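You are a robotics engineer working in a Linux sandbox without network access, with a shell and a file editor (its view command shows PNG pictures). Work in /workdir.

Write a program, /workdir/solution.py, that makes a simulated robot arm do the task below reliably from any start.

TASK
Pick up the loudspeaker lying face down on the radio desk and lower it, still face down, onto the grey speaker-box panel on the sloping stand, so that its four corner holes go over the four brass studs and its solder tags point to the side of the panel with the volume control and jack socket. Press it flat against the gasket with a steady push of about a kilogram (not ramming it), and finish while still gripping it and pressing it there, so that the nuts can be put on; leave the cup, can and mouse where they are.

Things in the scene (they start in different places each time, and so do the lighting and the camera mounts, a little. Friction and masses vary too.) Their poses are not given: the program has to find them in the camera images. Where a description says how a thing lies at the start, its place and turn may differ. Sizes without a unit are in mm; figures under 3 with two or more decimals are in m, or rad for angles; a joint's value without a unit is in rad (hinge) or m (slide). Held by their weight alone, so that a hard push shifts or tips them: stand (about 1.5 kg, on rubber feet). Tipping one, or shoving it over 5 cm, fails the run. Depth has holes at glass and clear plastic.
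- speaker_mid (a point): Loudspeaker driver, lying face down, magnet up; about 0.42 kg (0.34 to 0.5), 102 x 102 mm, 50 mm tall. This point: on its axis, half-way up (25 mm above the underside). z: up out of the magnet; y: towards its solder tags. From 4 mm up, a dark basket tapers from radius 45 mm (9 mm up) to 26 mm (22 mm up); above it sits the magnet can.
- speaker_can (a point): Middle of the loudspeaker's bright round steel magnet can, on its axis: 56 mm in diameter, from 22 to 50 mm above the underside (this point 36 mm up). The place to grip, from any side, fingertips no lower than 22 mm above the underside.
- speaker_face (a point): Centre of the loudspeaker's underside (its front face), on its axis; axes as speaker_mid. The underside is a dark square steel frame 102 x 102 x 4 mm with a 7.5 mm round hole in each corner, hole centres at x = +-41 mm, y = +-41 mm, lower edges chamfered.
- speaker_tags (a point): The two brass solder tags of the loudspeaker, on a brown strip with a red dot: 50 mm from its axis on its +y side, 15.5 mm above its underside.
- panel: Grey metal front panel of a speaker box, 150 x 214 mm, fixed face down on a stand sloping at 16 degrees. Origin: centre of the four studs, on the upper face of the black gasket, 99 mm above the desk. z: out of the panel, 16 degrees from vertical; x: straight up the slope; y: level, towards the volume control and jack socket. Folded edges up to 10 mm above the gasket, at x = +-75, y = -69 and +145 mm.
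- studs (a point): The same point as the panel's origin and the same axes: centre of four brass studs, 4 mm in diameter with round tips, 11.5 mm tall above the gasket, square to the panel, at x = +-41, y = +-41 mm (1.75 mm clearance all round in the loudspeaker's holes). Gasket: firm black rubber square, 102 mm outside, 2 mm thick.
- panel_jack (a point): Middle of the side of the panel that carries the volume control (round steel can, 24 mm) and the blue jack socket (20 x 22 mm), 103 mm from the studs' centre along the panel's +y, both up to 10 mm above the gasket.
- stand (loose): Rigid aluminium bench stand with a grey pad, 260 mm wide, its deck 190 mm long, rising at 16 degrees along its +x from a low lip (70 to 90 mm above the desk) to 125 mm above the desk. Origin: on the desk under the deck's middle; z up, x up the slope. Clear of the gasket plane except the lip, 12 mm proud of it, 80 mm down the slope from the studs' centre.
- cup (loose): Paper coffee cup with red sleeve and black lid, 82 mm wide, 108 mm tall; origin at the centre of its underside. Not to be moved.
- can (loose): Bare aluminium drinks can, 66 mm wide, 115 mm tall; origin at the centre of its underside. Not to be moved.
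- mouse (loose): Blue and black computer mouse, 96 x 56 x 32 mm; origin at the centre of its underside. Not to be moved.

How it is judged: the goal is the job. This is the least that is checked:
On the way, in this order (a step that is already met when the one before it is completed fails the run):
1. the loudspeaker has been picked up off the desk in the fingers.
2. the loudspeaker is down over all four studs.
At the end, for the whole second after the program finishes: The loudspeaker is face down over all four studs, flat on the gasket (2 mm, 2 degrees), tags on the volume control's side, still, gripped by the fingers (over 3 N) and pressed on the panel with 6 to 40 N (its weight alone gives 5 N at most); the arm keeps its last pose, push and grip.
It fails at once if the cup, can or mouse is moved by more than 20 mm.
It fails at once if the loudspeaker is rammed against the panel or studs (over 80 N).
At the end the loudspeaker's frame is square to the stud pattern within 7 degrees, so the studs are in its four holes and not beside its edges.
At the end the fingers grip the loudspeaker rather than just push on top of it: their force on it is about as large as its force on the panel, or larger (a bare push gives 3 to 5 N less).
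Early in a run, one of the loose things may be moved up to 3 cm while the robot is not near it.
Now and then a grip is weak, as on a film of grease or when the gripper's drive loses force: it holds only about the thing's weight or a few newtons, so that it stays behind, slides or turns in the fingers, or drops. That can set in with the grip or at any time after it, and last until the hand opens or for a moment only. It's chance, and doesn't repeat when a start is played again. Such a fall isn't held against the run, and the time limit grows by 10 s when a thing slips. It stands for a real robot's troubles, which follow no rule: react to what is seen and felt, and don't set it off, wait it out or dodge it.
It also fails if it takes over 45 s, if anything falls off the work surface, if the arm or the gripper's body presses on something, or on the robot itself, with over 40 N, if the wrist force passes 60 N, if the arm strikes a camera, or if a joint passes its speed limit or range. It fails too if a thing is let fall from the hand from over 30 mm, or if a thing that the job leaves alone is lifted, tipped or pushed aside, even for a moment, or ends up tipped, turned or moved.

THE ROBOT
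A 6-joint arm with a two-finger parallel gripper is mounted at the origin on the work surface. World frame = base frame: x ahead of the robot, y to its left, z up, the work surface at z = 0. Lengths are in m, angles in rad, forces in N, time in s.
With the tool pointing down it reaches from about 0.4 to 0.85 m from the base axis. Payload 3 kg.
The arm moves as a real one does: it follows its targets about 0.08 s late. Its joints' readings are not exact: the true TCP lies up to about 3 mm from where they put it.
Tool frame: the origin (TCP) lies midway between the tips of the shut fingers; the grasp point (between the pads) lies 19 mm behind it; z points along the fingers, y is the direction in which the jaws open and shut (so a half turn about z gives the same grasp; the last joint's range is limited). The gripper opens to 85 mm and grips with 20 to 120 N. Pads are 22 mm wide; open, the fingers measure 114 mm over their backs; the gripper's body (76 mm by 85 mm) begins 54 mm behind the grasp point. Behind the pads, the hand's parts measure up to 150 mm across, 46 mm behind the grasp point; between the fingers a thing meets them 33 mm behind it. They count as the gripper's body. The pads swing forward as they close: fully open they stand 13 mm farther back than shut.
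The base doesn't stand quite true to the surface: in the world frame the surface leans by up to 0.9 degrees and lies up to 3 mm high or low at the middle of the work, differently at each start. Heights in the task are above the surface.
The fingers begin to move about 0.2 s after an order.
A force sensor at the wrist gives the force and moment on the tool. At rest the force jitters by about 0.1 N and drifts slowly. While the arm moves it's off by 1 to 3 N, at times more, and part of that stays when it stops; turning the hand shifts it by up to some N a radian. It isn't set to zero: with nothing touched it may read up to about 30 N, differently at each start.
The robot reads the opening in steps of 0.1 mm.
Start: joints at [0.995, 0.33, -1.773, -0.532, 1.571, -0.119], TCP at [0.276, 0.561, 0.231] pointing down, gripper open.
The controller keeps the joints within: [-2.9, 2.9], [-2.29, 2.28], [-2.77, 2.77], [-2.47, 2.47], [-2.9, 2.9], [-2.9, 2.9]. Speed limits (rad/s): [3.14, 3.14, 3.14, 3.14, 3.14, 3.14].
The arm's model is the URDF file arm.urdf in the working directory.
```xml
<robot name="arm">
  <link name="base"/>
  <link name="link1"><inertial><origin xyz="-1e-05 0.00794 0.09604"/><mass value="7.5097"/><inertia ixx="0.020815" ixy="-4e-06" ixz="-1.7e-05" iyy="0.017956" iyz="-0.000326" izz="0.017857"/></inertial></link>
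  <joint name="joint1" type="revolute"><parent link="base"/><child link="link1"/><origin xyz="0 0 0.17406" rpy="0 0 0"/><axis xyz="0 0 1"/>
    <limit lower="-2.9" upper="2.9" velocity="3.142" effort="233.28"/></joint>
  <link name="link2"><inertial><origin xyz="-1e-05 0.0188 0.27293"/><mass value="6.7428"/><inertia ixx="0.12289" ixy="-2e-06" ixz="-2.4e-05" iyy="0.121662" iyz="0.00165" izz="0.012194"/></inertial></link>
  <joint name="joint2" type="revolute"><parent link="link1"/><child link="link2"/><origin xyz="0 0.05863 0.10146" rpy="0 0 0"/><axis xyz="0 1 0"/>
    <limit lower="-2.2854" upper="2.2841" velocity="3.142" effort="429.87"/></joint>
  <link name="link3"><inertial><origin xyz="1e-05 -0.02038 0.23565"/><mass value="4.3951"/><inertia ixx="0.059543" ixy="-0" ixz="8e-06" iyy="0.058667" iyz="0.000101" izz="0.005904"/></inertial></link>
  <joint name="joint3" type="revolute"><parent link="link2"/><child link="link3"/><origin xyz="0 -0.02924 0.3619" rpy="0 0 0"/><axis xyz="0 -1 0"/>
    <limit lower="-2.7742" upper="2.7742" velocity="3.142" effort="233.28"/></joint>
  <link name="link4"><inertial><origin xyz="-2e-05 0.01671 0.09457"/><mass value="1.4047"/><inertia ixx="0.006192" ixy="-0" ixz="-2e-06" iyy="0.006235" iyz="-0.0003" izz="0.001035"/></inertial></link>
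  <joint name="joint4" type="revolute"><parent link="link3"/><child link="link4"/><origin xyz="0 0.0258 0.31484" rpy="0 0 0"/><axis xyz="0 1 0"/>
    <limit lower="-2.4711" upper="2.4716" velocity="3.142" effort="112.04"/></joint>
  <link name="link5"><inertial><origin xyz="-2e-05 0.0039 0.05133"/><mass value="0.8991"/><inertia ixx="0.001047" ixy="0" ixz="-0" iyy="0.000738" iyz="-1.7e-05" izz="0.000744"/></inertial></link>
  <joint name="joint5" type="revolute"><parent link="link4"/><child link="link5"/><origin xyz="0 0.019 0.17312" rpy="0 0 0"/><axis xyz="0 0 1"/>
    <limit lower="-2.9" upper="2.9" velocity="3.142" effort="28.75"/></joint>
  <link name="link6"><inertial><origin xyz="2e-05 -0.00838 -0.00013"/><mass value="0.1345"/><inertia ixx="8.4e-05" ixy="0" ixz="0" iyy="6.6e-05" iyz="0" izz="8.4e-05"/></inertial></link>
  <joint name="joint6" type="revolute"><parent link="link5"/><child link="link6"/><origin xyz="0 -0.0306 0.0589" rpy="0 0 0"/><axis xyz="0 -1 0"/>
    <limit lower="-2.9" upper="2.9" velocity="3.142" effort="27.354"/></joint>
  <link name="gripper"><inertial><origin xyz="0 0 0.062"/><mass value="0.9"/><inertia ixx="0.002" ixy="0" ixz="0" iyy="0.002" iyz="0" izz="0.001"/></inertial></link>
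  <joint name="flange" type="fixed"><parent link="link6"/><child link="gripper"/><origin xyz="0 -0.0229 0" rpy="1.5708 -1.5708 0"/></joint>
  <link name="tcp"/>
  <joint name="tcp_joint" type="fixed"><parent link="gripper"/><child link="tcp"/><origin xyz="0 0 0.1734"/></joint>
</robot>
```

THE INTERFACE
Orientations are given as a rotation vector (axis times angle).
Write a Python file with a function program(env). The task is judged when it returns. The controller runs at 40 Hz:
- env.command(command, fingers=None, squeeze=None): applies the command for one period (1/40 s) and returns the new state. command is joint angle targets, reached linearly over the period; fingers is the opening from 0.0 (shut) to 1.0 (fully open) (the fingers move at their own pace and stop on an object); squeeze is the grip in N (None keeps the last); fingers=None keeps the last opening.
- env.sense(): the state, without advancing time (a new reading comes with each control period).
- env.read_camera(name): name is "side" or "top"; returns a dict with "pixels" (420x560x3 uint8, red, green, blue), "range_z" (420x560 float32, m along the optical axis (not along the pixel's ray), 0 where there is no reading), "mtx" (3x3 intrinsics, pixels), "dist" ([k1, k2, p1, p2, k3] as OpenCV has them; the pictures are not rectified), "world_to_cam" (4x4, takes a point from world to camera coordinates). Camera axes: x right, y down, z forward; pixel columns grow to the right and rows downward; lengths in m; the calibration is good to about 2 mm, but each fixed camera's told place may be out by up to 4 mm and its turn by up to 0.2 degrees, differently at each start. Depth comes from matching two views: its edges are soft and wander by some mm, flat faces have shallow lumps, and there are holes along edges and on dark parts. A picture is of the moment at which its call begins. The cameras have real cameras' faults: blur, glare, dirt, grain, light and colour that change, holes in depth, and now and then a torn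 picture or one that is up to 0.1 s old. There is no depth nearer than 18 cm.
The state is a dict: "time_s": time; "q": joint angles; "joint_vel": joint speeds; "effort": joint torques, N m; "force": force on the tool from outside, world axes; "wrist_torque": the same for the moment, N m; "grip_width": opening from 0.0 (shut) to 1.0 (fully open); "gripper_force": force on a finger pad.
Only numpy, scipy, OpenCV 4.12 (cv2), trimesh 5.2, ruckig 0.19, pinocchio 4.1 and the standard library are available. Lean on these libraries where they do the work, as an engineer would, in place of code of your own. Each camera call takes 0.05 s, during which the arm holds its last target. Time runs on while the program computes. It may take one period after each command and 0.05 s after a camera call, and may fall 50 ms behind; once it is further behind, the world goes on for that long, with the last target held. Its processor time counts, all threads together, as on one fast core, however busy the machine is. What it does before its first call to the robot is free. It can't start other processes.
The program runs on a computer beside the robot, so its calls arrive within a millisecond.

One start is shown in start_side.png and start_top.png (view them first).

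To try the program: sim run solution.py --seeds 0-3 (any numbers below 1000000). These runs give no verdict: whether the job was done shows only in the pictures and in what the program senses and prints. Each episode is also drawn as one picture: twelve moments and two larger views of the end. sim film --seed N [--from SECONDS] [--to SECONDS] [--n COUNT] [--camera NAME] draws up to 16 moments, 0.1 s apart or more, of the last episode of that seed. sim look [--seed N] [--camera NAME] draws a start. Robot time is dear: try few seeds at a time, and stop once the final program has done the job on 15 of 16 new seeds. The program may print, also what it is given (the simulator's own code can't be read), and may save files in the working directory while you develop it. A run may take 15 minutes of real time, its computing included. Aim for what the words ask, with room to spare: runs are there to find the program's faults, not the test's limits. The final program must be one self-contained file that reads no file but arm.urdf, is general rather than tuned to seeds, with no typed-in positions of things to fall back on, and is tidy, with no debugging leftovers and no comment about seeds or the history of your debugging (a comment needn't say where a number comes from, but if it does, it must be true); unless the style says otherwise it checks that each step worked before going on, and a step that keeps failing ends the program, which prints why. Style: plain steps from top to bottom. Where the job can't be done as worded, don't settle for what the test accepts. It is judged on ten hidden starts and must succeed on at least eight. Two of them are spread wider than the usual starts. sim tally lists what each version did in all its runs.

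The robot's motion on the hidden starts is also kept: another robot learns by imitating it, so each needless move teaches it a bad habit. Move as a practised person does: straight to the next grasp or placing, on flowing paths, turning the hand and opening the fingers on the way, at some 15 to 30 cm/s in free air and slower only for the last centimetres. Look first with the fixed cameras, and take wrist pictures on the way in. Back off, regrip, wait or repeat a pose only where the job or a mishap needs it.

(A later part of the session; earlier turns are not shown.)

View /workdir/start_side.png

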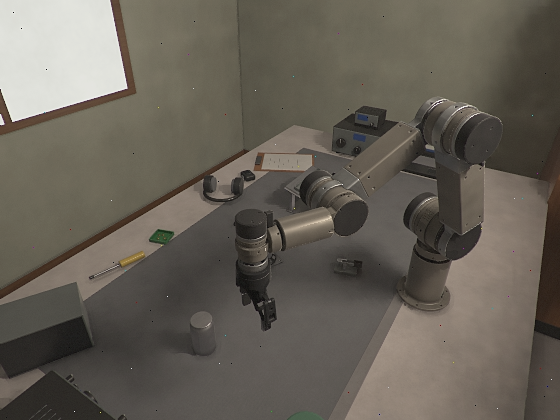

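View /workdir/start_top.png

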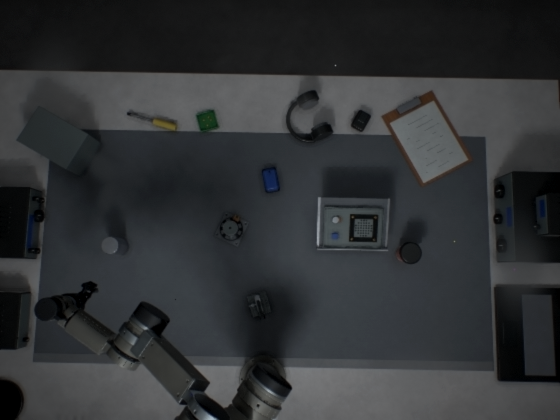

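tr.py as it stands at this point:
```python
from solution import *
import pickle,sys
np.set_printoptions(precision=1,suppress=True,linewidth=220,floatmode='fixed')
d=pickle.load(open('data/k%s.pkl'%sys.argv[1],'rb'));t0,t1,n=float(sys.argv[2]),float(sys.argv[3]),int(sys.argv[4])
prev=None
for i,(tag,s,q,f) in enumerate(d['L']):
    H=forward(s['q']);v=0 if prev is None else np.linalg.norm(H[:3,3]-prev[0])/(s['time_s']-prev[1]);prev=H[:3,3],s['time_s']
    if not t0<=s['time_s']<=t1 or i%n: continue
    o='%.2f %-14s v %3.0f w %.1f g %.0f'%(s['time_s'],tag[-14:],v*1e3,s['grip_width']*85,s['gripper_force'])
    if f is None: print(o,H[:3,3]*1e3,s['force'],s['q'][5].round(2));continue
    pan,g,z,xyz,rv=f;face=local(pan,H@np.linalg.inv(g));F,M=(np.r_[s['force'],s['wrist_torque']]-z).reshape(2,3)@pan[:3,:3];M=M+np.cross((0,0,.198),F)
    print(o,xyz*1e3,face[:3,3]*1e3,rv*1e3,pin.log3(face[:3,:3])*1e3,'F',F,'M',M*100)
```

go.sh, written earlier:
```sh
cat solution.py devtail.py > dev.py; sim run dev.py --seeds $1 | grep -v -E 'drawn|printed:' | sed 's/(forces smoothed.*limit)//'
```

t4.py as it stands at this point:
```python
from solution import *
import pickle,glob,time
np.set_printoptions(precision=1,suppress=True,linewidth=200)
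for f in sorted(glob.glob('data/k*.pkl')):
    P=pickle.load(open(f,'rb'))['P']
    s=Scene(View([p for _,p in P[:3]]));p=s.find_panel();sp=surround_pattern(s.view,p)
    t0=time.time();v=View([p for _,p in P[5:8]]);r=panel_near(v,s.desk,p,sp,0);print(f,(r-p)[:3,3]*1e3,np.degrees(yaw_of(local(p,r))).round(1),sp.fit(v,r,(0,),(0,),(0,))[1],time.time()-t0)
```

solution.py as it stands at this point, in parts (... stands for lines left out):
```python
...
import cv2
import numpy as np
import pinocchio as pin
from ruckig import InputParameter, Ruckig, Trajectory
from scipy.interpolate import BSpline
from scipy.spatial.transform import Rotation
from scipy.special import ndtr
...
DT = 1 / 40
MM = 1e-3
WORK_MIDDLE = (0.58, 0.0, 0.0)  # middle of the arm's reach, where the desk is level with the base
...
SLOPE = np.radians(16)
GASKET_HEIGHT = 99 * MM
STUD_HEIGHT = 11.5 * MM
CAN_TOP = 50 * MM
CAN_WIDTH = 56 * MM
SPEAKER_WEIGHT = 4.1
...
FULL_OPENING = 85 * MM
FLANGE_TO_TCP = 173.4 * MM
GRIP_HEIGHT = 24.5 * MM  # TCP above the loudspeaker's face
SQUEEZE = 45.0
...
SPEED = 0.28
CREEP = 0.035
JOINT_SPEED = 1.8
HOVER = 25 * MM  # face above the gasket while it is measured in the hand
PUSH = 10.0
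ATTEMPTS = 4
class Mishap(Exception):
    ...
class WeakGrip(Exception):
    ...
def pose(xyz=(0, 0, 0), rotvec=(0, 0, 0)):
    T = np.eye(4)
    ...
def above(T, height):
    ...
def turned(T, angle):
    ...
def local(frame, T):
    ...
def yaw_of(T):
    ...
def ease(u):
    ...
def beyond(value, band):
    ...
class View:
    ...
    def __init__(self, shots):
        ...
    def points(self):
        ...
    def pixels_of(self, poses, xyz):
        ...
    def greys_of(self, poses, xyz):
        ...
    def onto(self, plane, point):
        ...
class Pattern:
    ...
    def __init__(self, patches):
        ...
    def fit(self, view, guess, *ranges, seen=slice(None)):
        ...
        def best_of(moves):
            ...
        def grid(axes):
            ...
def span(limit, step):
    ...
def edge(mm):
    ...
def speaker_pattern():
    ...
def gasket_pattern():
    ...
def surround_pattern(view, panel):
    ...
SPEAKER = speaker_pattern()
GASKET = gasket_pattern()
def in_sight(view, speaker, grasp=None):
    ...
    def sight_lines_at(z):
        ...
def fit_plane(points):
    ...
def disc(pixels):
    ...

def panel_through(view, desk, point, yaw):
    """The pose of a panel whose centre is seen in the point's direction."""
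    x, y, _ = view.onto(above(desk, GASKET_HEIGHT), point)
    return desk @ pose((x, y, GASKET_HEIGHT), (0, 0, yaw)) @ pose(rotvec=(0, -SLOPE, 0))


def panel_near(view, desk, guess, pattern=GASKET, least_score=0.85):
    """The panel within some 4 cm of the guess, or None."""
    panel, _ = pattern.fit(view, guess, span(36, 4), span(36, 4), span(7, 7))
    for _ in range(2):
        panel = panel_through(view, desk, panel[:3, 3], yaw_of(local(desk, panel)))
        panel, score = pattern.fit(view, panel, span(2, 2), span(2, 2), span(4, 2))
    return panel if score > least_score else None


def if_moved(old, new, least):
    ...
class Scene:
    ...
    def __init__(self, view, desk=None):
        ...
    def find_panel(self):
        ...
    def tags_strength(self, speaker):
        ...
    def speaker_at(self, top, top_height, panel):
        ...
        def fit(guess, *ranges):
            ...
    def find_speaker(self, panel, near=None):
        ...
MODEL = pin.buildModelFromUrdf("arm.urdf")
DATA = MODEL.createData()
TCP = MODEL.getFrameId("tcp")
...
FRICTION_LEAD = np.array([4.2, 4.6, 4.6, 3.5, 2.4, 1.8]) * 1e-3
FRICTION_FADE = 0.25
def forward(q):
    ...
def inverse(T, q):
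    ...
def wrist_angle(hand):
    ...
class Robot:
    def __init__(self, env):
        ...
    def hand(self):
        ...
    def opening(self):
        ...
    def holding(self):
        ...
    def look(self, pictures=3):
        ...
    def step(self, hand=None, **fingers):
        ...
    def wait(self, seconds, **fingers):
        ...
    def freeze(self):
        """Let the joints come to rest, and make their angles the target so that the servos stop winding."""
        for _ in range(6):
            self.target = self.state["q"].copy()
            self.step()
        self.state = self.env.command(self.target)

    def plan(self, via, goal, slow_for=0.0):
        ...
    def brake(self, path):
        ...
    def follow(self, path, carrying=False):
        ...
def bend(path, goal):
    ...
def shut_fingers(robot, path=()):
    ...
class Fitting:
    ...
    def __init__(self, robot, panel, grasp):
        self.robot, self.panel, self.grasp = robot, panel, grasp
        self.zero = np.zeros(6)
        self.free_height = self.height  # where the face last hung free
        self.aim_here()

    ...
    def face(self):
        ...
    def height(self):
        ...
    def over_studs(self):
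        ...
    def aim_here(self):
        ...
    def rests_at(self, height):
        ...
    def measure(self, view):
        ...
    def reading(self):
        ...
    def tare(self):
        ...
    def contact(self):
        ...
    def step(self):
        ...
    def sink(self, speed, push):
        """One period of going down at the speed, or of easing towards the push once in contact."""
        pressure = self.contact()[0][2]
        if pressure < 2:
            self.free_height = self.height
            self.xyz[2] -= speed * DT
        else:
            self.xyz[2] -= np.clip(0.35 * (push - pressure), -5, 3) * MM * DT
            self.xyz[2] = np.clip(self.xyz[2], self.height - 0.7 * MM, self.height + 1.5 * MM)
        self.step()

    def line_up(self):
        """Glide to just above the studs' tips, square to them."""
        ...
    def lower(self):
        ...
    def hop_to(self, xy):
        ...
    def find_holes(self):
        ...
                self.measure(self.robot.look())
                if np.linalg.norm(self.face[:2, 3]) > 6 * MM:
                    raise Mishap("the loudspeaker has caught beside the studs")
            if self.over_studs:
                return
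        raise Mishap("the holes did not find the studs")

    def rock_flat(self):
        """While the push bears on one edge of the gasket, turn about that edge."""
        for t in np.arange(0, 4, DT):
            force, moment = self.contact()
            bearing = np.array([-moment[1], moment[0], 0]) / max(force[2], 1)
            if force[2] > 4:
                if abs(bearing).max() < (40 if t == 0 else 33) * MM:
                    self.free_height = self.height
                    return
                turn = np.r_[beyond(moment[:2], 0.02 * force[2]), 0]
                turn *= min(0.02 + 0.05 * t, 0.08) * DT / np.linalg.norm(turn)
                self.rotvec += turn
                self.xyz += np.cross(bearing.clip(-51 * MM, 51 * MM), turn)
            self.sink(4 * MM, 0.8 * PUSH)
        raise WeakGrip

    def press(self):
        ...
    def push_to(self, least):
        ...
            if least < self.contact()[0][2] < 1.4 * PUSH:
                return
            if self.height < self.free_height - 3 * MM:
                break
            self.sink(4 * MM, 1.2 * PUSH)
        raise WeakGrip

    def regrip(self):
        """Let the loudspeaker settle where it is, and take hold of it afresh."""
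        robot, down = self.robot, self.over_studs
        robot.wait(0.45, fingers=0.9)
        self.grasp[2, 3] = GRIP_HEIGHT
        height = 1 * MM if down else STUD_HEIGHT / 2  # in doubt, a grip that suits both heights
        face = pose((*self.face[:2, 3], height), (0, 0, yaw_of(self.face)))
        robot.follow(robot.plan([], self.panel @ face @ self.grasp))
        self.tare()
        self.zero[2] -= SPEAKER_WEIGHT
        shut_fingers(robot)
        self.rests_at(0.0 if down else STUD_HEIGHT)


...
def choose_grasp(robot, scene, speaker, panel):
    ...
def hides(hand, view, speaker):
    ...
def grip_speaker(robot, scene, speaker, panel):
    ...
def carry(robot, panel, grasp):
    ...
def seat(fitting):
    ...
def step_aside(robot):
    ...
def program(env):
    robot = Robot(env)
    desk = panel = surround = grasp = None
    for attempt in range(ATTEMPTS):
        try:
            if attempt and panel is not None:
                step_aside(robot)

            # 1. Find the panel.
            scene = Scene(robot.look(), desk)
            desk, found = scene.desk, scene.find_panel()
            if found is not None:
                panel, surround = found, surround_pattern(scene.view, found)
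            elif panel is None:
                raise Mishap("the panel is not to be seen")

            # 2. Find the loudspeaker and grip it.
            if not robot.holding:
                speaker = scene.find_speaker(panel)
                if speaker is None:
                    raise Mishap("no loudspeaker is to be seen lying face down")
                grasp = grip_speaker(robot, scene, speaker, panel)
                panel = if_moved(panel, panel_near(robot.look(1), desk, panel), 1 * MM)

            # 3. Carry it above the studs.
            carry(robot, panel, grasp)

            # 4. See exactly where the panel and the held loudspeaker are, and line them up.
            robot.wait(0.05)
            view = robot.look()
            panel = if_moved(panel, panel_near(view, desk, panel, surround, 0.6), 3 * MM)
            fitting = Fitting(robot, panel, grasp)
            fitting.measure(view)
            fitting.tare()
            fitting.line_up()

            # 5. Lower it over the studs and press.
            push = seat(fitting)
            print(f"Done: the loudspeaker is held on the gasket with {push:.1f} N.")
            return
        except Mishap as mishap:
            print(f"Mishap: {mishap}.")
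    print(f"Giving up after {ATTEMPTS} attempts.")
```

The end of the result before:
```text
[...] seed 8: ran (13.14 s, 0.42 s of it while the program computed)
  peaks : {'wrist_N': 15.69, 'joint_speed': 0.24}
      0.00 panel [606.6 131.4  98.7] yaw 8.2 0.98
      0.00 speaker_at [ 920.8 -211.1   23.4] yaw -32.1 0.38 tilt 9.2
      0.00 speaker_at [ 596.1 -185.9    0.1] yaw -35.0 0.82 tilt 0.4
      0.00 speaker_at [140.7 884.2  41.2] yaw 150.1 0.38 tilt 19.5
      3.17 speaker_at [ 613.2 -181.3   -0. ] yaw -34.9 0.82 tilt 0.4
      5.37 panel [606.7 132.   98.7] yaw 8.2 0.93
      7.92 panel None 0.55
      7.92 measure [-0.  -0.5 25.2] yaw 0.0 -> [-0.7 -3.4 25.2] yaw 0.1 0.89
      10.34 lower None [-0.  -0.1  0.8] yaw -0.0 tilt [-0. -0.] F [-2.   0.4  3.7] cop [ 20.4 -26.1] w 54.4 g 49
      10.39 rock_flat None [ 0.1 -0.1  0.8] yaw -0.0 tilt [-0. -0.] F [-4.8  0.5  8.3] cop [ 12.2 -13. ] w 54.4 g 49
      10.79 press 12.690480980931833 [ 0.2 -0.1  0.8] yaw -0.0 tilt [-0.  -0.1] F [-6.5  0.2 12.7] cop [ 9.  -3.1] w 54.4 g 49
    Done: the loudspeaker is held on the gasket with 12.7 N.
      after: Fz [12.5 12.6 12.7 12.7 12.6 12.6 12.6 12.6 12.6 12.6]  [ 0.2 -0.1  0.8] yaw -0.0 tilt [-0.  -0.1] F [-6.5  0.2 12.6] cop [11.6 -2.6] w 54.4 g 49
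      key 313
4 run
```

```bash
cd /workdir; python tr.py 8857 10.3 12.2 2 | cut -c1-6,15-20,40-; python tr.py 3915 9.3 11 2| cut -c1-6,15-20,40-;  python - <<'E'
import pickle,numpy as np
from solution import *
np.set_printoptions(precision=2,suppress=True,linewidth=200)
L=pickle.load(open('data/k8857.pkl','rb'))['L']
for l in L:
    if 10.4<l[1]['time_s']<13 and round(l[1]['time_s']*40)%5==0:
        pan,g,z,xyz,rv=l[3];print(round(l[1]['time_s'],2),(inverse(pan@pose(xyz,rv)@g,l[2])-l[1]['q'])*1e3,l[1]['effort'])
E
```

```text
10.31 r/sink[ 0.0 -0.0  2.5] [-0.1 -0.1  3.0] [-0.0  0.0  0.2] [-0.7 -0.2  0.6] F [ 0.1 -0.2  0.2] M [3.4 1.4 1.1]
10.36 r/sink[ 0.0 -0.0  2.1] [ 0.1 -0.3  2.6] [-0.0  0.0  0.2] [-0.8 -0.3  0.4] F [-0.0 -0.2  0.1] M [ 0.3 -1.3 -0.4]
10.41 r/sink[ 0.0 -0.0  1.8] [ 0.0 -0.2  2.3] [-0.0  0.0  0.2] [-0.8 -0.2  0.4] F [-0.2 -0.2  0.1] M [ 3.0 -5.0  2.6]
10.46 r/sink[ 0.0 -0.0  1.6] [ 0.0 -0.2  2.0] [-0.0  0.0  0.2] [-0.8 -0.3  0.3] F [-1.2 -0.4  1.9] M [  3.3 -10.5   2.6]
10.51 o/sink[-0.0 -0.0  1.4] [ 0.0 -0.1  1.8] [-0.0  0.0  0.2] [-0.4 -0.4  0.3] F [-1.3 -1.4  3.5] M [  9.3 -12.7   0.3]
10.56 o/sink[-0.0 -0.0  1.2] [0.1 0.0 1.7] [-0.0  0.0  0.2] [ 0.1 -0.7  0.3] F [-2.6 -3.3  7.0] M [ 25.2 -15.0   4.1]
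10.61 t/sink[-0.0 -0.0  1.2] [0.2 0.0 1.6] [ 0.5 -0.0  0.2] [ 0.0 -0.9  0.3] F [-4.0 -5.1 11.0] M [ 37.3 -17.2   7.1]
10.66 t/sink[-0.0 -0.0  1.2] [ 0.2 -0.0  1.6] [ 1.6 -0.1  0.2] [ 0.4 -1.0  0.1] F [-5.4 -2.5 10.3] M [ 40.8 -14.9  16.3]
10.71 t/sink[-0.0 -0.0  1.2] [0.4 0.0 1.6] [ 2.8 -0.4  0.2] [ 2.1 -0.8 -0.7] F [-3.9 -1.5  6.9] M [ 25.5 -14.7   7.8]
10.76 t/sink[-0.0 -0.0  1.1] [0.5 0.2 1.6] [ 3.7 -1.2  0.2] [ 3.2 -1.2 -1.1] F [-3.1 -1.0  4.9] M [  9.1 -18.8  -0.9]
10.81 t/sink[-0.0 -0.0  1.0] [0.7 0.3 1.6] [ 3.8 -1.9  0.2] [ 3.8 -2.3 -0.7] F [-2.0 -0.9  3.1] M [ -3.8 -13.3  -5.7]
10.86 t/sink[-0.0 -0.0  0.9] [1.0 0.4 1.6] [ 3.8 -1.9  0.2] [ 4.3 -3.5  0.1] F [-1.2 -0.5  2.8] M [-9.8 -8.5 -3.7]
10.91 t/sink[-0.0 -0.0  0.9] [1.1 0.4 1.6] [ 3.8 -1.9  0.2] [ 4.5 -3.9  0.0] F [-2.2 -0.7  4.2] M [-12.7 -14.2  -5.1]
10.96 t/sink[-0.0 -0.0  0.9] [1.1 0.4 1.6] [ 3.6 -2.7  0.2] [ 4.5 -4.1  0.0] F [-2.0 -0.6  3.6] M [-12.7 -11.0  -5.9]
11.01 t/sink[-0.0 -0.0  0.8] [1.2 0.5 1.6] [ 3.6 -2.7  0.2] [ 4.8 -4.6 -0.0] F [-1.9 -0.6  3.5] M [-17.5 -10.4  -8.6]
11.06 t/sink[-0.0 -0.0  0.9] [1.1 0.4 1.6] [ 3.6 -2.7  0.2] [ 4.8 -4.8 -0.1] F [1.5 1.1 4.3] M [-18.5  -8.6   5.0]
11.11 o/sink[-0.0 -0.0  0.9] [1.0 0.4 1.5] [ 2.6 -3.1  0.2] [ 4.7 -4.7 -0.0] F [2.9 1.6 6.3] M [-18.8  -1.4   8.9]
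11.16 o/sink[-0.0 -0.0  0.8] [1.0 0.4 1.5] [ 2.6 -3.1  0.2] [ 4.7 -4.7 -0.0] F [3.4 1.8 7.2] M [-25.1   0.3   9.3]
11.21 o/sink[-0.0 -0.0  0.8] [1.0 0.3 1.5] [ 2.6 -3.1  0.2] [ 4.7 -4.7 -0.0] F [4.2 2.0 8.3] M [-22.5   2.0   8.2]
11.26 o/sink[-0.0 -0.0  0.8] [0.9 0.3 1.5] [ 2.6 -3.1  0.2] [ 4.7 -4.6 -0.0] F [4.6 2.2 9.1] M [-24.1   4.1   8.6]
11.31 o/sink[-0.0 -0.0  0.8] [0.9 0.4 1.5] [ 2.6 -3.1  0.2] [ 4.7 -4.6  0.0] F [4.8 2.2 9.0] M [-22.0   7.4   8.3]
11.36 o/sink[-0.0 -0.0  0.8] [0.9 0.3 1.5] [ 2.6 -3.1  0.2] [ 4.7 -4.6 -0.0] F [4.6 2.2 9.1] M [-23.7   6.5   8.2]
11.41 o/sink[-0.0 -0.0  0.8] [0.9 0.4 1.5] [ 2.6 -3.1  0.2] [ 4.7 -4.5  0.0] F [4.6 2.2 9.1] M [-21.7   3.0   7.7]
11.46 o/sink[-0.0 -0.0  0.8] [0.9 0.3 1.5] [ 2.6 -3.1  0.2] [ 4.7 -4.6 -0.0] F [4.6 2.1 9.2] M [-22.1   2.7   6.7]
11.51 o/sink[-0.0 -0.0  0.8] [0.9 0.4 1.5] [ 2.6 -3.1  0.2] [ 4.7 -4.6  0.0] F [4.6 2.1 9.1] M [-22.1   4.5   7.7]
11.56 o/sink[-0.0 -0.0  0.8] [0.9 0.4 1.5] [ 2.6 -3.1  0.2] [ 4.7 -4.6 -0.0] F [4.7 2.1 9.2] M [-21.7   7.3   8.6]
11.61 o/sink[-0.0 -0.0  0.8] [0.9 0.4 1.5] [ 2.6 -3.1  0.2] [ 4.7 -4.7  0.0] F [4.7 2.3 9.2] M [-24.7   6.7   7.1]
11.66 o/sink[-0.0 -0.0  0.8] [0.9 0.4 1.5] [ 2.6 -3.1  0.2] [ 4.7 -4.6 -0.0] F [4.7 2.1 9.1] M [-23.2   8.4   9.9]
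11.71 o/sink[-0.0 -0.0  0.8] [0.9 0.4 1.5] [ 2.6 -3.1  0.2] [ 4.7 -4.6  0.1] F [4.7 2.2 9.2] M [-21.9   6.9   6.9]
11.76 o/sink[-0.0 -0.0  0.8] [0.9 0.3 1.5] [ 2.6 -3.1  0.2] [ 4.7 -4.7  0.0] F [4.6 2.3 9.1] M [-24.5   5.1   7.1]
11.81 o/sink[-0.0 -0.0  0.8] [0.9 0.3 1.5] [ 2.6 -3.1  0.2] [ 4.7 -4.6  0.1] F [4.7 2.2 9.2] M [-23.8   4.3   9.3]
11.86 o/sink[-0.0 -0.0  0.8] [0.9 0.4 1.5] [ 2.6 -3.1  0.2] [ 4.8 -4.6  0.1] F [4.6 2.1 9.2] M [-21.9   3.8   7.2]
11.91 o/sink[-0.0 -0.0  0.8] [0.9 0.4 1.5] [ 2.6 -3.1  0.2] [ 4.7 -4.6  0.0] F [4.7 2.1 9.1] M [-22.4   6.0   8.8]
11.96 o/sink[-0.0 -0.0  0.8] [0.9 0.4 1.5] [ 2.6 -3.1  0.2] [ 4.8 -4.6  0.0] F [4.6 2.1 9.0] M [-20.0   5.8   8.4]
12.01 o/sink[-0.0 -0.0  0.8] [0.9 0.3 1.5] [ 2.6 -3.1  0.2] [ 4.7 -4.6  0.0] F [4.5 2.1 9.2] M [-19.5   1.4   7.9]
12.06 o/sink[-0.0 -0.0  0.8] [0.9 0.4 1.5] [ 2.6 -3.1  0.2] [ 4.7 -4.6  0.1] F [4.6 2.2 9.2] M [-24.6   4.2   8.6]
12.11 o/sink[-0.0 -0.0  0.8] [1.0 0.4 1.5] [ 2.6 -3.1  0.2] [ 4.7 -4.7  0.0] F [4.6 2.2 9.1] M [-25.2   4.0   9.1]
12.16 o/sink[-0.0 -0.0  0.8] [0.9 0.4 1.5] [ 2.6 -3.1  0.2] [ 4.8 -4.6 -0.0] F [4.6 2.1 9.1] M [-22.9   3.7   8.2]
9.32 t/sink 0.0 0.1 0.4] [ 0.1 -0.1  0.9] [0.0 0.0 0.9] [-0.1 -0.2  0.8] F [0.8 0.7 0.6] M [-1.8  9.5  2.7]
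9.38 t/sink 0.0 0.1 0.2] [ 0.1 -0.1  0.6] [0.0 0.0 0.9] [-0.1 -0.3  1.0] F [ 0.5 -0.0  0.5] M [-0.9  6.4 -1.0]
9.43 t/sink  0.0  0.1 -0.1] [0.1 0.2 0.3] [0.0 0.0 0.9] [ 0.1 -0.1  1.4] F [-0.2 -0.4  3.1] M [ 5.5  1.1 -0.9]
9.47 s/sink  0.0  0.1 -0.2] [0.1 0.1 0.2] [0.0 0.0 0.9] [-0.1 -0.5  1.5] F [-2.1  0.2  7.5] M [35.8 -0.1  1.6]
9.53 r/sink  0.0  0.1 -0.2] [0.1 0.1 0.1] [1.0 0.0 0.9] [-0.2 -0.6  1.5] F [-2.4 -0.4 12.7] M [58.2 -1.2  1.6]
9.57 r/sink  0.0  0.1 -0.2] [0.2 0.1 0.1] [2.2 0.0 0.9] [-0.2 -0.6  1.6] F [-3.6  0.0 13.2] M [ 56.7 -10.6   2.4]
9.62 r/sink  0.0  0.1 -0.2] [ 0.4 -0.0  0.2] [3.5 0.0 0.9] [-0.4 -1.1  1.6] F [-3.1  2.3  8.4] M [43.8  1.8 14.6]
9.68 r/sink  0.0  0.1 -0.3] [ 0.5 -0.1  0.2] [4.9 0.0 0.9] [-0.5 -1.2  1.7] F [-2.6  2.3  7.1] M [35.8  1.9 12.6]
9.72 r/sink  0.0  0.1 -0.4] [ 0.6 -0.1  0.3] [6.4 0.0 0.9] [-0.6 -1.4  1.7] F [-1.9  1.8  5.8] M [27.2  4.2  8.7]
9.78 r/sink  0.0  0.1 -0.4] [ 0.6 -0.1  0.0] [8.1 0.0 0.9] [ 0.6 -1.0  1.2] F [-4.0 -1.1 17.2] M [76.8 -0.3 17.2]
9.82 r/sink  0.0  0.1 -0.3] [ 0.8 -0.1 -0.1] [9.8 0.0 0.9] [ 1.3 -0.9  1.0] F [-6.3 -3.6 23.2] M [89.9 -4.1 19.8]
9.88 r/sink  0.0  0.1 -0.1] [ 0.7 -0.0 -0.1] [11.8  0.0  0.9] [ 2.1 -0.6  1.6] F [-2.3 -5.5 18.6] M [63.1  1.6  7.9]
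9.93 s/sink  0.0  0.1 -0.0] [ 0.7  0.0 -0.1] [12.8  0.0  0.9] [ 3.7 -0.4  1.7] F [-0.6 -6.2 15.3] M [48.6  3.7  6.4]
9.97 s/sink 0.0 0.1 0.0] [ 0.7  0.0 -0.1] [12.8  0.0  0.9] [ 5.0 -0.1  1.7] F [ 1.6 -6.9 14.7] M [42.4  8.6  2.8]
10.03 o/sink[0.0 0.1 0.1] [ 0.6  0.1 -0.1] [12.8  0.0  0.9] [5.5 0.0 1.6] F [ 1.7 -7.2 14.5] M [35.0  4.0  0.9]
10.07 o/sink[0.0 0.1 0.1] [ 0.6  0.2 -0.1] [12.8  0.0  0.9] [5.6 0.0 1.6] F [ 2.0 -7.4 14.7] M [37.0  6.8 -0.2]
10.12 o/sink[0.0 0.1 0.2] [ 0.7  0.1 -0.1] [12.8  0.0  0.9] [5.5 0.0 1.6] F [ 2.2 -7.4 14.7] M [33.8  5.4 -0.4]
10.18 o/sink[0.0 0.1 0.2] [ 0.6  0.1 -0.1] [12.8  0.0  0.9] [5.6 0.1 1.6] F [ 2.5 -7.5 14.6] M [34.8  9.2 -0.4]
10.22 o/sink[0.0 0.1 0.2] [ 0.6  0.2 -0.1] [12.8  0.0  0.9] [5.6 0.2 1.6] F [ 2.7 -7.6 14.2] M [34.9  7.3  0.5]
10.28 o/sink[0.0 0.1 0.3] [ 0.6  0.2 -0.1] [12.8  0.0  0.9] [5.7 0.2 1.6] F [ 2.5 -6.9 14.2] M [32.7  5.3 -2.0]
10.32 freeze[0.0 0.1 0.3] [ 0.6  0.2 -0.1] [12.8  0.0  0.9] [5.7 0.2 1.6] F [ 3.0 -7.0 13.8] M [30.1  9.7 -0.5]
10.38 freeze[0.0 0.1 0.3] [ 0.8  0.2 -0.2] [12.8  0.0  0.9] [5.6 0.1 1.9] F [-5.8 -5.1 19.8] M [ 44.2 -10.7  -4.3]
10.43 freeze[0.0 0.1 0.3] [ 1.3  0.2 -0.3] [12.8  0.0  0.9] [ 5.5 -0.5  2.4] F [-4.5 -0.5 14.9] M [32.5 -1.2 -4.3]
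10.47 freeze[0.0 0.1 0.3] [ 1.4  0.2 -0.3] [12.8  0.0  0.9] [ 5.6 -0.8  2.6] F [-5.0  1.7 13.6] M [35.4 -4.9 -1.8]
10.53 ress  [ 1.3  0.2 -0.3] [ 1.4  0.2 -0.3] [ 5.5 -0.5  2.4] [ 5.5 -0.8  2.6] F [-4.4  1.5 12.5] M [38.5 -4.0 -0.6]
10.57 ress  [ 1.3  0.2 -0.3] [ 1.4  0.2 -0.3] [ 5.5 -0.5  2.4] [ 5.6 -0.8  2.6] F [-4.4  1.6 12.3] M [38.7 -4.8  0.4]
10.62 ress  [ 1.3  0.2 -0.3] [ 1.4  0.2 -0.3] [ 5.5 -0.5  2.4] [ 5.6 -0.7  2.6] F [-4.4  1.8 12.2] M [34.2 -3.3  0.2]
10.68 ress  [ 1.3  0.2 -0.3] [ 1.4  0.2 -0.3] [ 5.5 -0.5  2.4] [ 5.6 -0.8  2.6] F [-4.4  1.6 12.4] M [38.7 -4.8  1.2]
10.72 freeze[ 1.3  0.2 -0.3] [ 1.4  0.2 -0.3] [ 5.5 -0.5  2.4] [ 5.5 -0.8  2.6] F [-4.4  1.6 12.4] M [34.8 -2.9 -1.2]
10.78 freeze[ 1.3  0.2 -0.3] [ 1.4  0.2 -0.3] [ 5.5 -0.5  2.4] [ 5.5 -0.8  2.6] F [-4.4  1.6 12.3] M [39.1 -2.9 -0.6]
10.82 freeze[ 1.3  0.2 -0.3] [ 1.4  0.2 -0.3] [ 5.5 -0.5  2.4] [ 5.5 -0.8  2.6] F [-4.4  1.6 12.4] M [37.4 -4.6  0.9]
10.88 ress  [ 1.4  0.2 -0.3] [ 1.4  0.2 -0.3] [ 5.5 -0.7  2.5] [ 5.5 -0.8  2.6] F [-4.4  1.7 12.3] M [36.4 -5.1  0.3]
10.93 ress  [ 1.4  0.2 -0.3] [ 1.4  0.2 -0.3] [ 5.5 -0.7  2.5] [ 5.5 -0.8  2.6] F [-4.5  1.5 12.4] M [39.8 -6.9 -0.5]
10.97 ress  [ 1.4  0.2 -0.3] [ 1.4  0.2 -0.3] [ 5.5 -0.7  2.5] [ 5.5 -0.8  2.6] F [-4.4  1.7 12.3] M [34.2 -5.3 -0.6]
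10.51 [-0.11  1.16  0.37 -0.6   0.58  0.03] [-11.07 -10.99  31.25 -13.8    1.48  -0.32]
10.63 [-0.59  0.88 -0.12 -0.63  1.37 -0.45] [-18.85  -7.88  25.53 -12.92   1.53  -0.72]
10.76 [-0.29  1.42 -1.66 -3.22  0.59 -1.61] [-16.26 -10.24   7.64 -13.98   1.2   -1.64]
10.88 [-0.17  0.36 -2.01 -0.46  0.25 -0.12] [-11.56 -11.81   2.19 -13.74   1.26  -1.27]
11.01 [ 0.06  0.38 -2.37 -0.55 -0.38  0.03] [  0.05 -11.68  -3.21 -13.93  -0.13  -0.67]
11.13 [ 0.49  0.45 -1.45  0.42 -1.56  0.52] [ 11.75 -13.29  -3.48  -5.61  -0.91  -0.05]
11.26 [ 0.52  0.58 -1.19  0.44 -1.55  0.49] [ 8.31 -8.05 -4.55 -3.72 -1.36  0.18]
11.38 [ 0.5   0.56 -1.25  0.43 -1.56  0.58] [ 4.5  -9.33 -3.63 -5.98 -1.11  0.03]
11.51 [ 0.5   0.6  -1.28  0.38 -1.55  0.51] [ 2.54 -9.05 -2.93 -7.58 -0.91 -0.04]
11.63 [ 0.5   0.5  -1.32  0.48 -1.56  0.53] [ 1.36 -9.27 -2.57 -8.43 -0.75 -0.23]
11.76 [ 0.54  0.48 -1.29  0.51 -1.54  0.55] [ 0.67 -9.51 -2.34 -9.04 -0.7  -0.14]
11.88 [ 0.53  0.55 -1.19  0.44 -1.57  0.52] [ 0.17 -8.8  -2.15 -9.46 -0.73 -0.17]
12.01 [ 0.52  0.53 -1.29  0.39 -1.5   0.54] [-0.11 -9.85 -2.15 -9.51 -0.72 -0.2 ]
12.13 [ 0.51  0.45 -1.23  0.48 -1.51  0.55] [-0.09 -9.95 -2.12 -9.67 -0.68 -0.19]
12.26 [ 0.54  0.56 -1.26  0.39 -1.58  0.52] [-0.28 -9.77 -2.13 -9.62 -0.63 -0.27]
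12.38 [ 0.53  0.5  -1.28  0.41 -1.56  0.51] [-0.31 -9.86 -2.11 -9.67 -0.58 -0.27]
12.51 [ 0.51  0.53 -1.27  0.44 -1.54  0.5 ] [ -0.19  -8.54  -2.01 -10.07  -0.73  -0.26]
12.63 [ 0.5   0.6  -1.27  0.42 -1.49  0.54] [-0.28 -9.66 -2.14 -9.77 -0.6  -0.21]
12.76 [ 0.52  0.48 -1.27  0.44 -1.55  0.53] [-0.24 -9.18 -2.05 -9.85 -0.59 -0.34]
12.88 [ 0.5   0.57 -1.24  0.45 -1.54  0.52] [-0.41 -9.52 -2.03 -9.73 -0.71 -0.25]
```

```bash
cd /workdir; python - <<'E'
s=open('solution.py').read()
def rep(a,b):
    global s
    assert s.count(a)==1,(s.count(a),a);s=s.replace(a,b)
rep('''        if pressure < 2:
            self.free_height = self.height
            self.xyz[2] -= speed * DT
        else:
            self.xyz[2] -= np.clip(0.35 * (push - pressure), -5, 3) * MM * DT
            self.xyz[2] = np.clip(self.xyz[2], self.height - 0.7 * MM, self.height + 1.5 * MM)
        self.step()
''','''        if pressure < 2:
            self.free_height = self.height
            self.xyz[2] -= speed * DT
        else:
            if not self.touching:  # drop the lead that the aim has over the lagging arm
                self.xyz[2] = max(self.xyz[2], self.height - 0.6 * MM)
            self.xyz[2] -= np.clip(0.35 * (push - pressure), -5, 3) * MM * DT
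        self.touching = pressure >= 2
        self.step()
''')
rep("        self.zero = np.zeros(6)\n        self.free","        self.zero = np.zeros(6)\n        self.touching = False\n        self.free")
a=s.index("    def rock_flat");b=s.index("    def regrip")
s=s[:a]+'''    def push(self):
        """Ease on until the push is about right."""
        for _ in range(round(3 / DT)):
            pressure = self.contact()[0][2]
            if 0.88 * PUSH < pressure < 1.35 * PUSH:
                return
            if self.height < self.free_height - 3 * MM:
                raise WeakGrip
            self.sink(4 * MM, 1.25 * PUSH if pressure < PUSH else 0.8 * PUSH)

    def rock_flat(self):
        """While the push bears on just one edge of the gasket, turn about that edge."""
        for t in np.arange(0, 4, DT):
            force, moment = self.contact()
            if force[2] > 4:
                bearing = np.array([-moment[1], moment[0], 0]) / force[2]
                if abs(bearing).max() < 41 * MM:
                    self.free_height = self.height
                    return
                turn = np.r_[beyond(moment[:2], 0.02 * force[2]), 0]
                turn *= min(0.015 + 0.04 * t, 0.08) * DT / np.linalg.norm(turn)
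                self.rotvec += turn
                self.xyz += np.cross(bearing.clip(-51 * MM, 51 * MM), turn)
            self.sink(4 * MM, PUSH)
        raise WeakGrip

    def press(self):
        """Press the face flat on the gasket, stop, and see that the push holds."""
        self.push()
        self.rock_flat()
        for spread in (0.45, 0.45, 0.6, 0.9):
            self.push()
            self.robot.freeze()
            self.aim_here()
            first = self.contact()[0][2]
            self.robot.hold(0.2)
            pressure = self.contact()[0][2]
            if self.robot.state["gripper_force"] < 0.5 * SQUEEZE:
                break
            if 0.8 * PUSH < pressure < (1 + spread) * PUSH and pressure > first - 0.7:
                return pressure
        raise WeakGrip

'''+s[b:]
rep('''        self.state = self.env.command(self.target)

''','''        self.hold(DT)

    def hold(self, seconds):
        """Keep exactly the target, as the controller will once the program has ended."""
        for _ in range(round(seconds / DT)):
            self.state = self.env.command(self.target)

''')
rep('''def panel_near(view, desk, guess, pattern=GASKET, least_score=0.85):''','''def panel_near(view, desk, guess):''')
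rep("panel, _ = pattern.fit(view, guess, span(36, 4)","panel, _ = GASKET.fit(view, guess, span(36, 4)")
rep("panel, score = pattern.fit(view, panel","panel, score = GASKET.fit(view, panel")
rep('''    return panel if score > least_score else None
''','''    return panel if score > 0.85 else None


def stand_has_moved(view, surround, panel):
    _, score_here = surround.fit(view, panel, (0,), (0,), (0,))
    _, best_score = surround.fit(view, panel, span(32, 4), span(32, 4), (0,))
    return best_score > score_here + 0.15
''')
rep('''            panel = if_moved(panel, panel_near(view, desk, panel, surround, 0.6), 3 * MM)
''','''            if stand_has_moved(view, surround, panel):
                raise Mishap("the stand has been moved")
''')
rep('''            # 4. See exactly where the panel and the held loudspeaker are, and line them up.''','''            # 4. See exactly where the loudspeaker is in the hand, and line it up.''')
open('solution.py','w').write(s)
E
cat > t4.py <<'E'
from solution import *
import pickle,glob,time
np.set_printoptions(precision=2,suppress=True,linewidth=200)
for f in sorted(glob.glob('data/k*.pkl')):
    P=pickle.load(open(f,'rb'))['P']
    if len(P)<8: continue
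    s=Scene(View([p for _,p in P[:3]]));p=s.find_panel();sp=surround_pattern(s.view,p)
    p2=if_moved(p,panel_near(View([P[4][1]]),s.desk,p),.001)
    v=View([p for _,p in P[5:8]]);o=[]
    for dx,dy in((0,0),(5,0),(0,5),(0,8),(10,10),(0,-25),(25,0)):
        g=p2@pose((dx*MM,dy*MM,0));o.append(sp.fit(v,g,span(32,4),span(32,4),(0,))[1]-sp.fit(v,g,(0,),(0,),(0,))[1])
    print(f,np.array(o))
E
OMP_NUM_THREADS=1 python t4.py; sh go.sh 6,9-13
```

```text
data/k19668.pkl [0.   0.04 0.01 0.11 0.53 0.48 0.72]
data/k2549.pkl [0.   0.02 0.02 0.15 0.44 0.7  0.49]
data/k313.pkl [0.   0.03 0.   0.04 0.29 0.28 0.57]
data/k3915.pkl [0.   0.01 0.02 0.09 0.42 0.3  1.09]
data/k4696.pkl [0.   0.01 0.01 0.08 0.36 0.24 0.77]
data/k648.pkl [0.   0.   0.02 0.11 0.31 0.32 0.34]
data/k7925.pkl [0.   0.   0.   0.03 0.16 0.18 0.64]
data/k8696.pkl [ 0.   -0.    0.    0.04  0.17  0.33  0.63]
data/k8857.pkl [0.   0.02 0.01 0.09 0.37 0.23 1.07]
seed 6: ran (13.26 s, 0.13 s of it while the program computed)
  peaks : {'wrist_N': 16.71, 'joint_speed': 0.28}
      0.00 panel [563.6 247.3  99. ] yaw -3.4 0.99
      0.00 speaker_at [ 613.9 -178.4   -0.3] yaw -88.9 0.81 tilt 0.6
      3.01 speaker_at [ 613.8 -178.5   -0.3] yaw -88.9 0.79 tilt 0.6
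      5.18 panel [563.8 247.2  99. ] yaw -3.4 0.98
      8.21 measure [ 0.2 -0.8 25. ] yaw -0.0 -> [-6.4 -6.  25. ] yaw 0.1 0.90
      10.43 lower None [ 0.1 -0.2  1.9] yaw 0.0 tilt [-0. -0.] F [-1.7 -0.9  3.1] cop [41.7 43.3] w 54.4 g 49
      10.53 rock_flat None [ 0.1 -0.1  1.6] yaw 0.0 tilt [-0.  -0.1] F [-4.4 -3.6  9.8] cop [18.1 39.9] w 54.4 g 49
      10.91 press 11.182590454199094 [ 0.2 -0.1  1.6] yaw 0.0 tilt [-0.  -0.1] F [-4.9 -4.3 11.2] cop [20.1 41.3] w 54.4 g 49
    Done: the loudspeaker is held on the gasket with 11.2 N.
      after: Fz [11.1 11.2 11.2 11.  11.1 11.1 11.2 11.2 11.2 11.1]  [ 0.2 -0.1  1.6] yaw 0.0 tilt [-0.  -0.1] F [-4.8 -4.3 11.1] cop [19.  40.7] w 54.4 g 49
      key 8857
seed 9: ran (25.28 s, 0.23 s of it while the program computed)
  peaks : {'wrist_N': 28.71, 'joint_speed': 0.43}
      0.00 panel [ 510.1 -244.8  101. ] yaw 7.8 0.98
      0.00 speaker_at [677.6 204.2  -2.1] yaw -145.6 0.83 tilt 0.6
      2.00 speaker_at [664.5 224.2  -2.1] yaw -145.1 0.72 tilt 0.6
      4.12 panel [ 510.  -244.9  101. ] yaw 7.9 0.94
    Mishap: the loudspeaker slipped out of the fingers.
      6.60 panel [ 510.  -244.9  101. ] yaw 7.9 0.98
      6.60 speaker_at [667.  220.9  -2.1] yaw -145.5 0.76 tilt 0.6
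      7.58 speaker_at [666.8 221.2  -2.1] yaw -145.3 0.76 tilt 0.6
      9.71 panel [ 510.  -244.9  101. ] yaw 7.9 0.98
      13.58 measure [-1.4  0.6 24.5] yaw -0.1 -> [ 7.3  1.1 24.4] yaw 0.4 0.94
      16.26 lower None [ 0.3 -0.1  6.9] yaw 0.5 tilt [-0.1 -0. ] F [ 2.9 -5.  13. ] cop [ 4.9 30.1] w 54.0 g 53
    Stopped short of the gasket; feeling for the holes.
      16.26 measure [ 0.3 -0.1 11.5] yaw 0.5 -> [ 2.   0.  11.5] yaw 1.4 0.84
      17.11 hop_to False [ 1.2  0.8 11.4] yaw 1.1 tilt [0.1 0.1] F [ 10.9 -10.8  23.3] cop [-4.5  1.1] w 54.0 g 54
      17.83 lower None [ 0.9  1.1 11.5] yaw 1.1 tilt [0.1 0.1] F [ 5.4 -5.6 11.2] cop [ 6.2 -0.7] w 54.0 g 53
      17.83 measure [0.9 1.1 0. ] yaw 1.1 -> [-2.  1.  0.] yaw 0.5 0.82
      17.83 rock_flat None [-2.  1.  0.] yaw 0.5 tilt [0.1 0.1] F [ 5.4 -5.6 11.2] cop [3.5 5. ] w 54.0 g 53
      20.91 press raised; score 0.82
    The can slides in the fingers; taking hold afresh.
      22.53 regrip None [-0.4  0.4  0. ] yaw 0.9 tilt [-0.  0.] F [-5.   6.3 13.7] cop [-18.8  13.2] w 54.6 g 45
      22.56 lower None [-0.4  0.4  0. ] yaw 0.9 tilt [-0.  0.] F [-5.6  6.8 13. ] cop [-14.9  12.5] w 54.6 g 46
      22.56 rock_flat None [-0.4  0.4  0. ] yaw 0.9 tilt [-0.  0.] F [-5.6  6.8 13. ] cop [-14.9  12.5] w 54.6 g 46
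      22.93 press 13.105914638702474 [-0.4  0.4  0. ] yaw 0.9 tilt [-0.  0.] F [-5.6  6.7 13.1] cop [-15.3  11.4] w 54.6 g 46
    Done: the loudspeaker is held on the gasket with 13.1 N.
      after: Fz [13.1 13.2 13.1 13.1 13.1 13.1 13.1 13.1 13.1 13.1]  [-0.3  0.4  0. ] yaw 0.9 tilt [-0.  0.] F [-5.6  6.6 13.1] cop [-13.9  12.2] w 54.6 g 46
      key 8780
seed 10: ran (12.87 s, 0.1 s of it while the program computed)
  peaks : {'wrist_N': 10.55, 'joint_speed': 0.25}
      0.00 panel [649.6  66.5  98.7] yaw -10.3 0.99
      0.00 speaker_at [ 547.6 -204.7   -1.2] yaw -8.4 0.86 tilt 0.8
      2.85 speaker_at [ 547.6 -204.7   -1.2] yaw -8.5 0.85 tilt 0.8
      5.05 panel [635.5  76.6  99. ] yaw -10.1 0.98
      7.53 measure [-0.2 -0.4 25.1] yaw 0.0 -> [ 2.1 -1.8 25.1] yaw -0.6 0.91
      10.10 lower None [ 0.1 -0.1  0.2] yaw 0.0 tilt [-0. -0.] F [-3.  -2.1  5.3] cop [12.  34.6] w 54.6 g 49
      10.15 rock_flat None [ 0.1 -0.1  0.1] yaw 0.0 tilt [-0. -0.] F [-5.2 -3.9  9.6] cop [ 7.7 37.9] w 54.6 g 49
      10.53 press 10.431522184472898 [ 0.2 -0.1  0.1] yaw 0.0 tilt [-0.  -0.1] F [-5.8 -4.2 10.4] cop [ 8.3 34.3] w 54.6 g 49
    Done: the loudspeaker is held on the gasket with 10.4 N.
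      after: Fz [10.4 10.5 10.5 10.5 10.4 10.5 10.5 10.4 10.5 10.5]  [ 0.2 -0.   0.1] yaw 0.0 tilt [-0.  -0.1] F [-5.7 -4.3 10.5] cop [ 7.3 35.4] w 54.6 g 49
      key 5594
seed 11: ran (13.01 s, 0.08 s of it while the program computed)
  peaks : {'wrist_N': 17.56, 'joint_speed': 0.5}
      0.00 panel [457.8 162.7  97.8] yaw -13.4 0.99
      0.00 speaker_at [ 509.3 -102.8    0.3] yaw 82.8 0.90 tilt 0.4
      2.51 speaker_at [ 515.1 -123.8    0.4] yaw 82.8 0.91 tilt 0.4
      4.66 panel [457.9 163.   97.8] yaw -13.4 0.98
      7.58 measure [ 1.6 -1.3 25.1] yaw -0.1 -> [-1.5 -6.  25.1] yaw 0.6 0.88
      10.21 lower None [-0.4 -0.  -0.1] yaw 0.1 tilt [-0. -0.] F [-1.7 -1.4  4.6] cop [21.5 34.2] w 54.3 g 49
      10.28 rock_flat None [-0.2 -0.  -0.2] yaw 0.2 tilt [-0.  -0.1] F [-3.  -4.6 10.1] cop [12.5 30.9] w 54.3 g 49
      10.66 press 9.745931094213004 [-0.2  0.  -0.2] yaw 0.2 tilt [-0.  -0.1] F [-3.1 -4.4  9.7] cop [13.9 28.9] w 54.3 g 49
    Done: the loudspeaker is held on the gasket with 9.7 N.
      after: Fz [9.9 9.8 9.8 9.7 9.9 9.8 9.9 9.9 9.9 9.8]  [-0.2  0.  -0.2] yaw 0.2 tilt [-0.  -0.1] F [-3.1 -4.4  9.8] cop [13.9 30.6] w 54.3 g 49
      key 13137
seed 12: ran (24.78 s, 0.18 s of it while the program computed)
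  peaks : {'wrist_N': 23.33, 'joint_speed': 0.45}
      0.00 panel [ 639.4 -216.3  100.8] yaw -9.0 0.98
      0.00 speaker_at [675.7 217.8  -0. ] yaw -162.6 0.85 tilt 0.7
      1.90 speaker_at [675.8 218.1  -0. ] yaw -162.4 0.79 tilt 0.7
    Mishap: the fingers missed the magnet can.
      6.08 panel [ 639.7 -216.3  100.8] yaw -9.2 0.98
      6.08 speaker_at [723.1 244.3   0.4] yaw -163.6 0.80 tilt 0.7
      7.01 speaker_at [723.  244.4   0.4] yaw -163.5 0.79 tilt 0.7
      9.18 panel [ 639.5 -216.3  100.8] yaw -9.0 0.98
      12.98 measure [-0.2  0.2 25.1] yaw 0.0 -> [-0.2  1.6 25.1] yaw 1.0 0.93
      15.16 lower None [ 0.1 -0.   2.2] yaw 0.0 tilt [-0. -0.] F [-2.7 -1.5  3.6] cop [20.3 58.9] w 54.4 g 49
      15.76 rock_flat None [0.8 0.3 2. ] yaw 0.0 tilt [ 0.1 -0.1] F [-6.7 -5.1  8.6] cop [16.6 39.6] w 54.4 g 49
      20.16 press raised; score 0.93
    The can slides in the fingers; taking hold afresh.
      21.58 regrip None [10.1  4.9  0. ] yaw 0.9 tilt [-0.  -0.1] F [-4.4  2.3 14.2] cop [ -6.7 -13.2] w 54.4 g 45
      21.61 lower None [10.1  4.9 -0. ] yaw 0.9 tilt [-0.  -0.1] F [-4.5  2.4 14.7] cop [ -8.4 -13.3] w 54.4 g 45
      22.06 rock_flat None [10.   4.9  0. ] yaw 0.9 tilt [ 0.  -0.1] F [ 0.4  2.4 12.5] cop [-13.  -33.8] w 54.3 g 49
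      22.43 press 12.505165565040812 [10.1  4.9  0. ] yaw 0.9 tilt [ 0.  -0.1] F [-2.6  2.6 12.5] cop [-10.7 -27.7] w 54.3 g 49
    Done: the loudspeaker is held on the gasket with 12.5 N.
      after: Fz [12.4 12.5 12.3 12.4 12.4 12.4 12.5 12.4 12.6 12.5]  [10.1  4.9  0. ] yaw 0.9 tilt [ 0.  -0.1] F [-2.6  2.7 12.5] cop [-10.3 -28. ] w 54.3 g 49
      key 6752
seed 13: ran (11.91 s, 0.11 s of it while the program computed)
  peaks : {'wrist_N': 12.03, 'joint_speed': 0.23}
      0.00 panel [ 571.1 -197.8   98.3] yaw -6.8 0.99
      0.00 speaker_at [558.9 243.6   1. ] yaw 9.5 0.90 tilt 0.4
      1.66 speaker_at [558.7 243.9   1. ] yaw 9.7 0.85 tilt 0.4
      3.73 panel [ 585.8 -218.1   98.2] yaw -6.8 0.98
      6.76 measure [-0.3  0.1 25.1] yaw -0.1 -> [-1.5 -0.5 25.1] yaw -0.1 0.89
      9.11 lower None [0.  0.  1.3] yaw -0.0 tilt [-0.  0.] F [-1.9  1.7  4.7] cop [  0.7 -35.7] w 54.4 g 49
      9.18 rock_flat None [ 0.2 -0.   1.2] yaw -0.0 tilt [-0. -0.] F [-4.6  3.9 10.7] cop [  1.1 -31.6] w 54.4 g 49
      9.56 press 12.50416476683412 [ 0.1 -0.   1.1] yaw -0.0 tilt [-0. -0.] F [-5.   3.8 12.5] cop [  1.1 -25.2] w 54.4 g 50
    Done: the loudspeaker is held on the gasket with 12.5 N.
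      after: Fz [12.4 12.5 12.5 12.5 12.5 12.4 12.5 12.4 12.5 12.5]  [ 0.2 -0.   1.1] yaw -0.0 tilt [-0. -0.] F [-4.9  3.9 12.5] cop [ -0.2 -25.5] w 54.4 g 50
      key 4124
6 run
```

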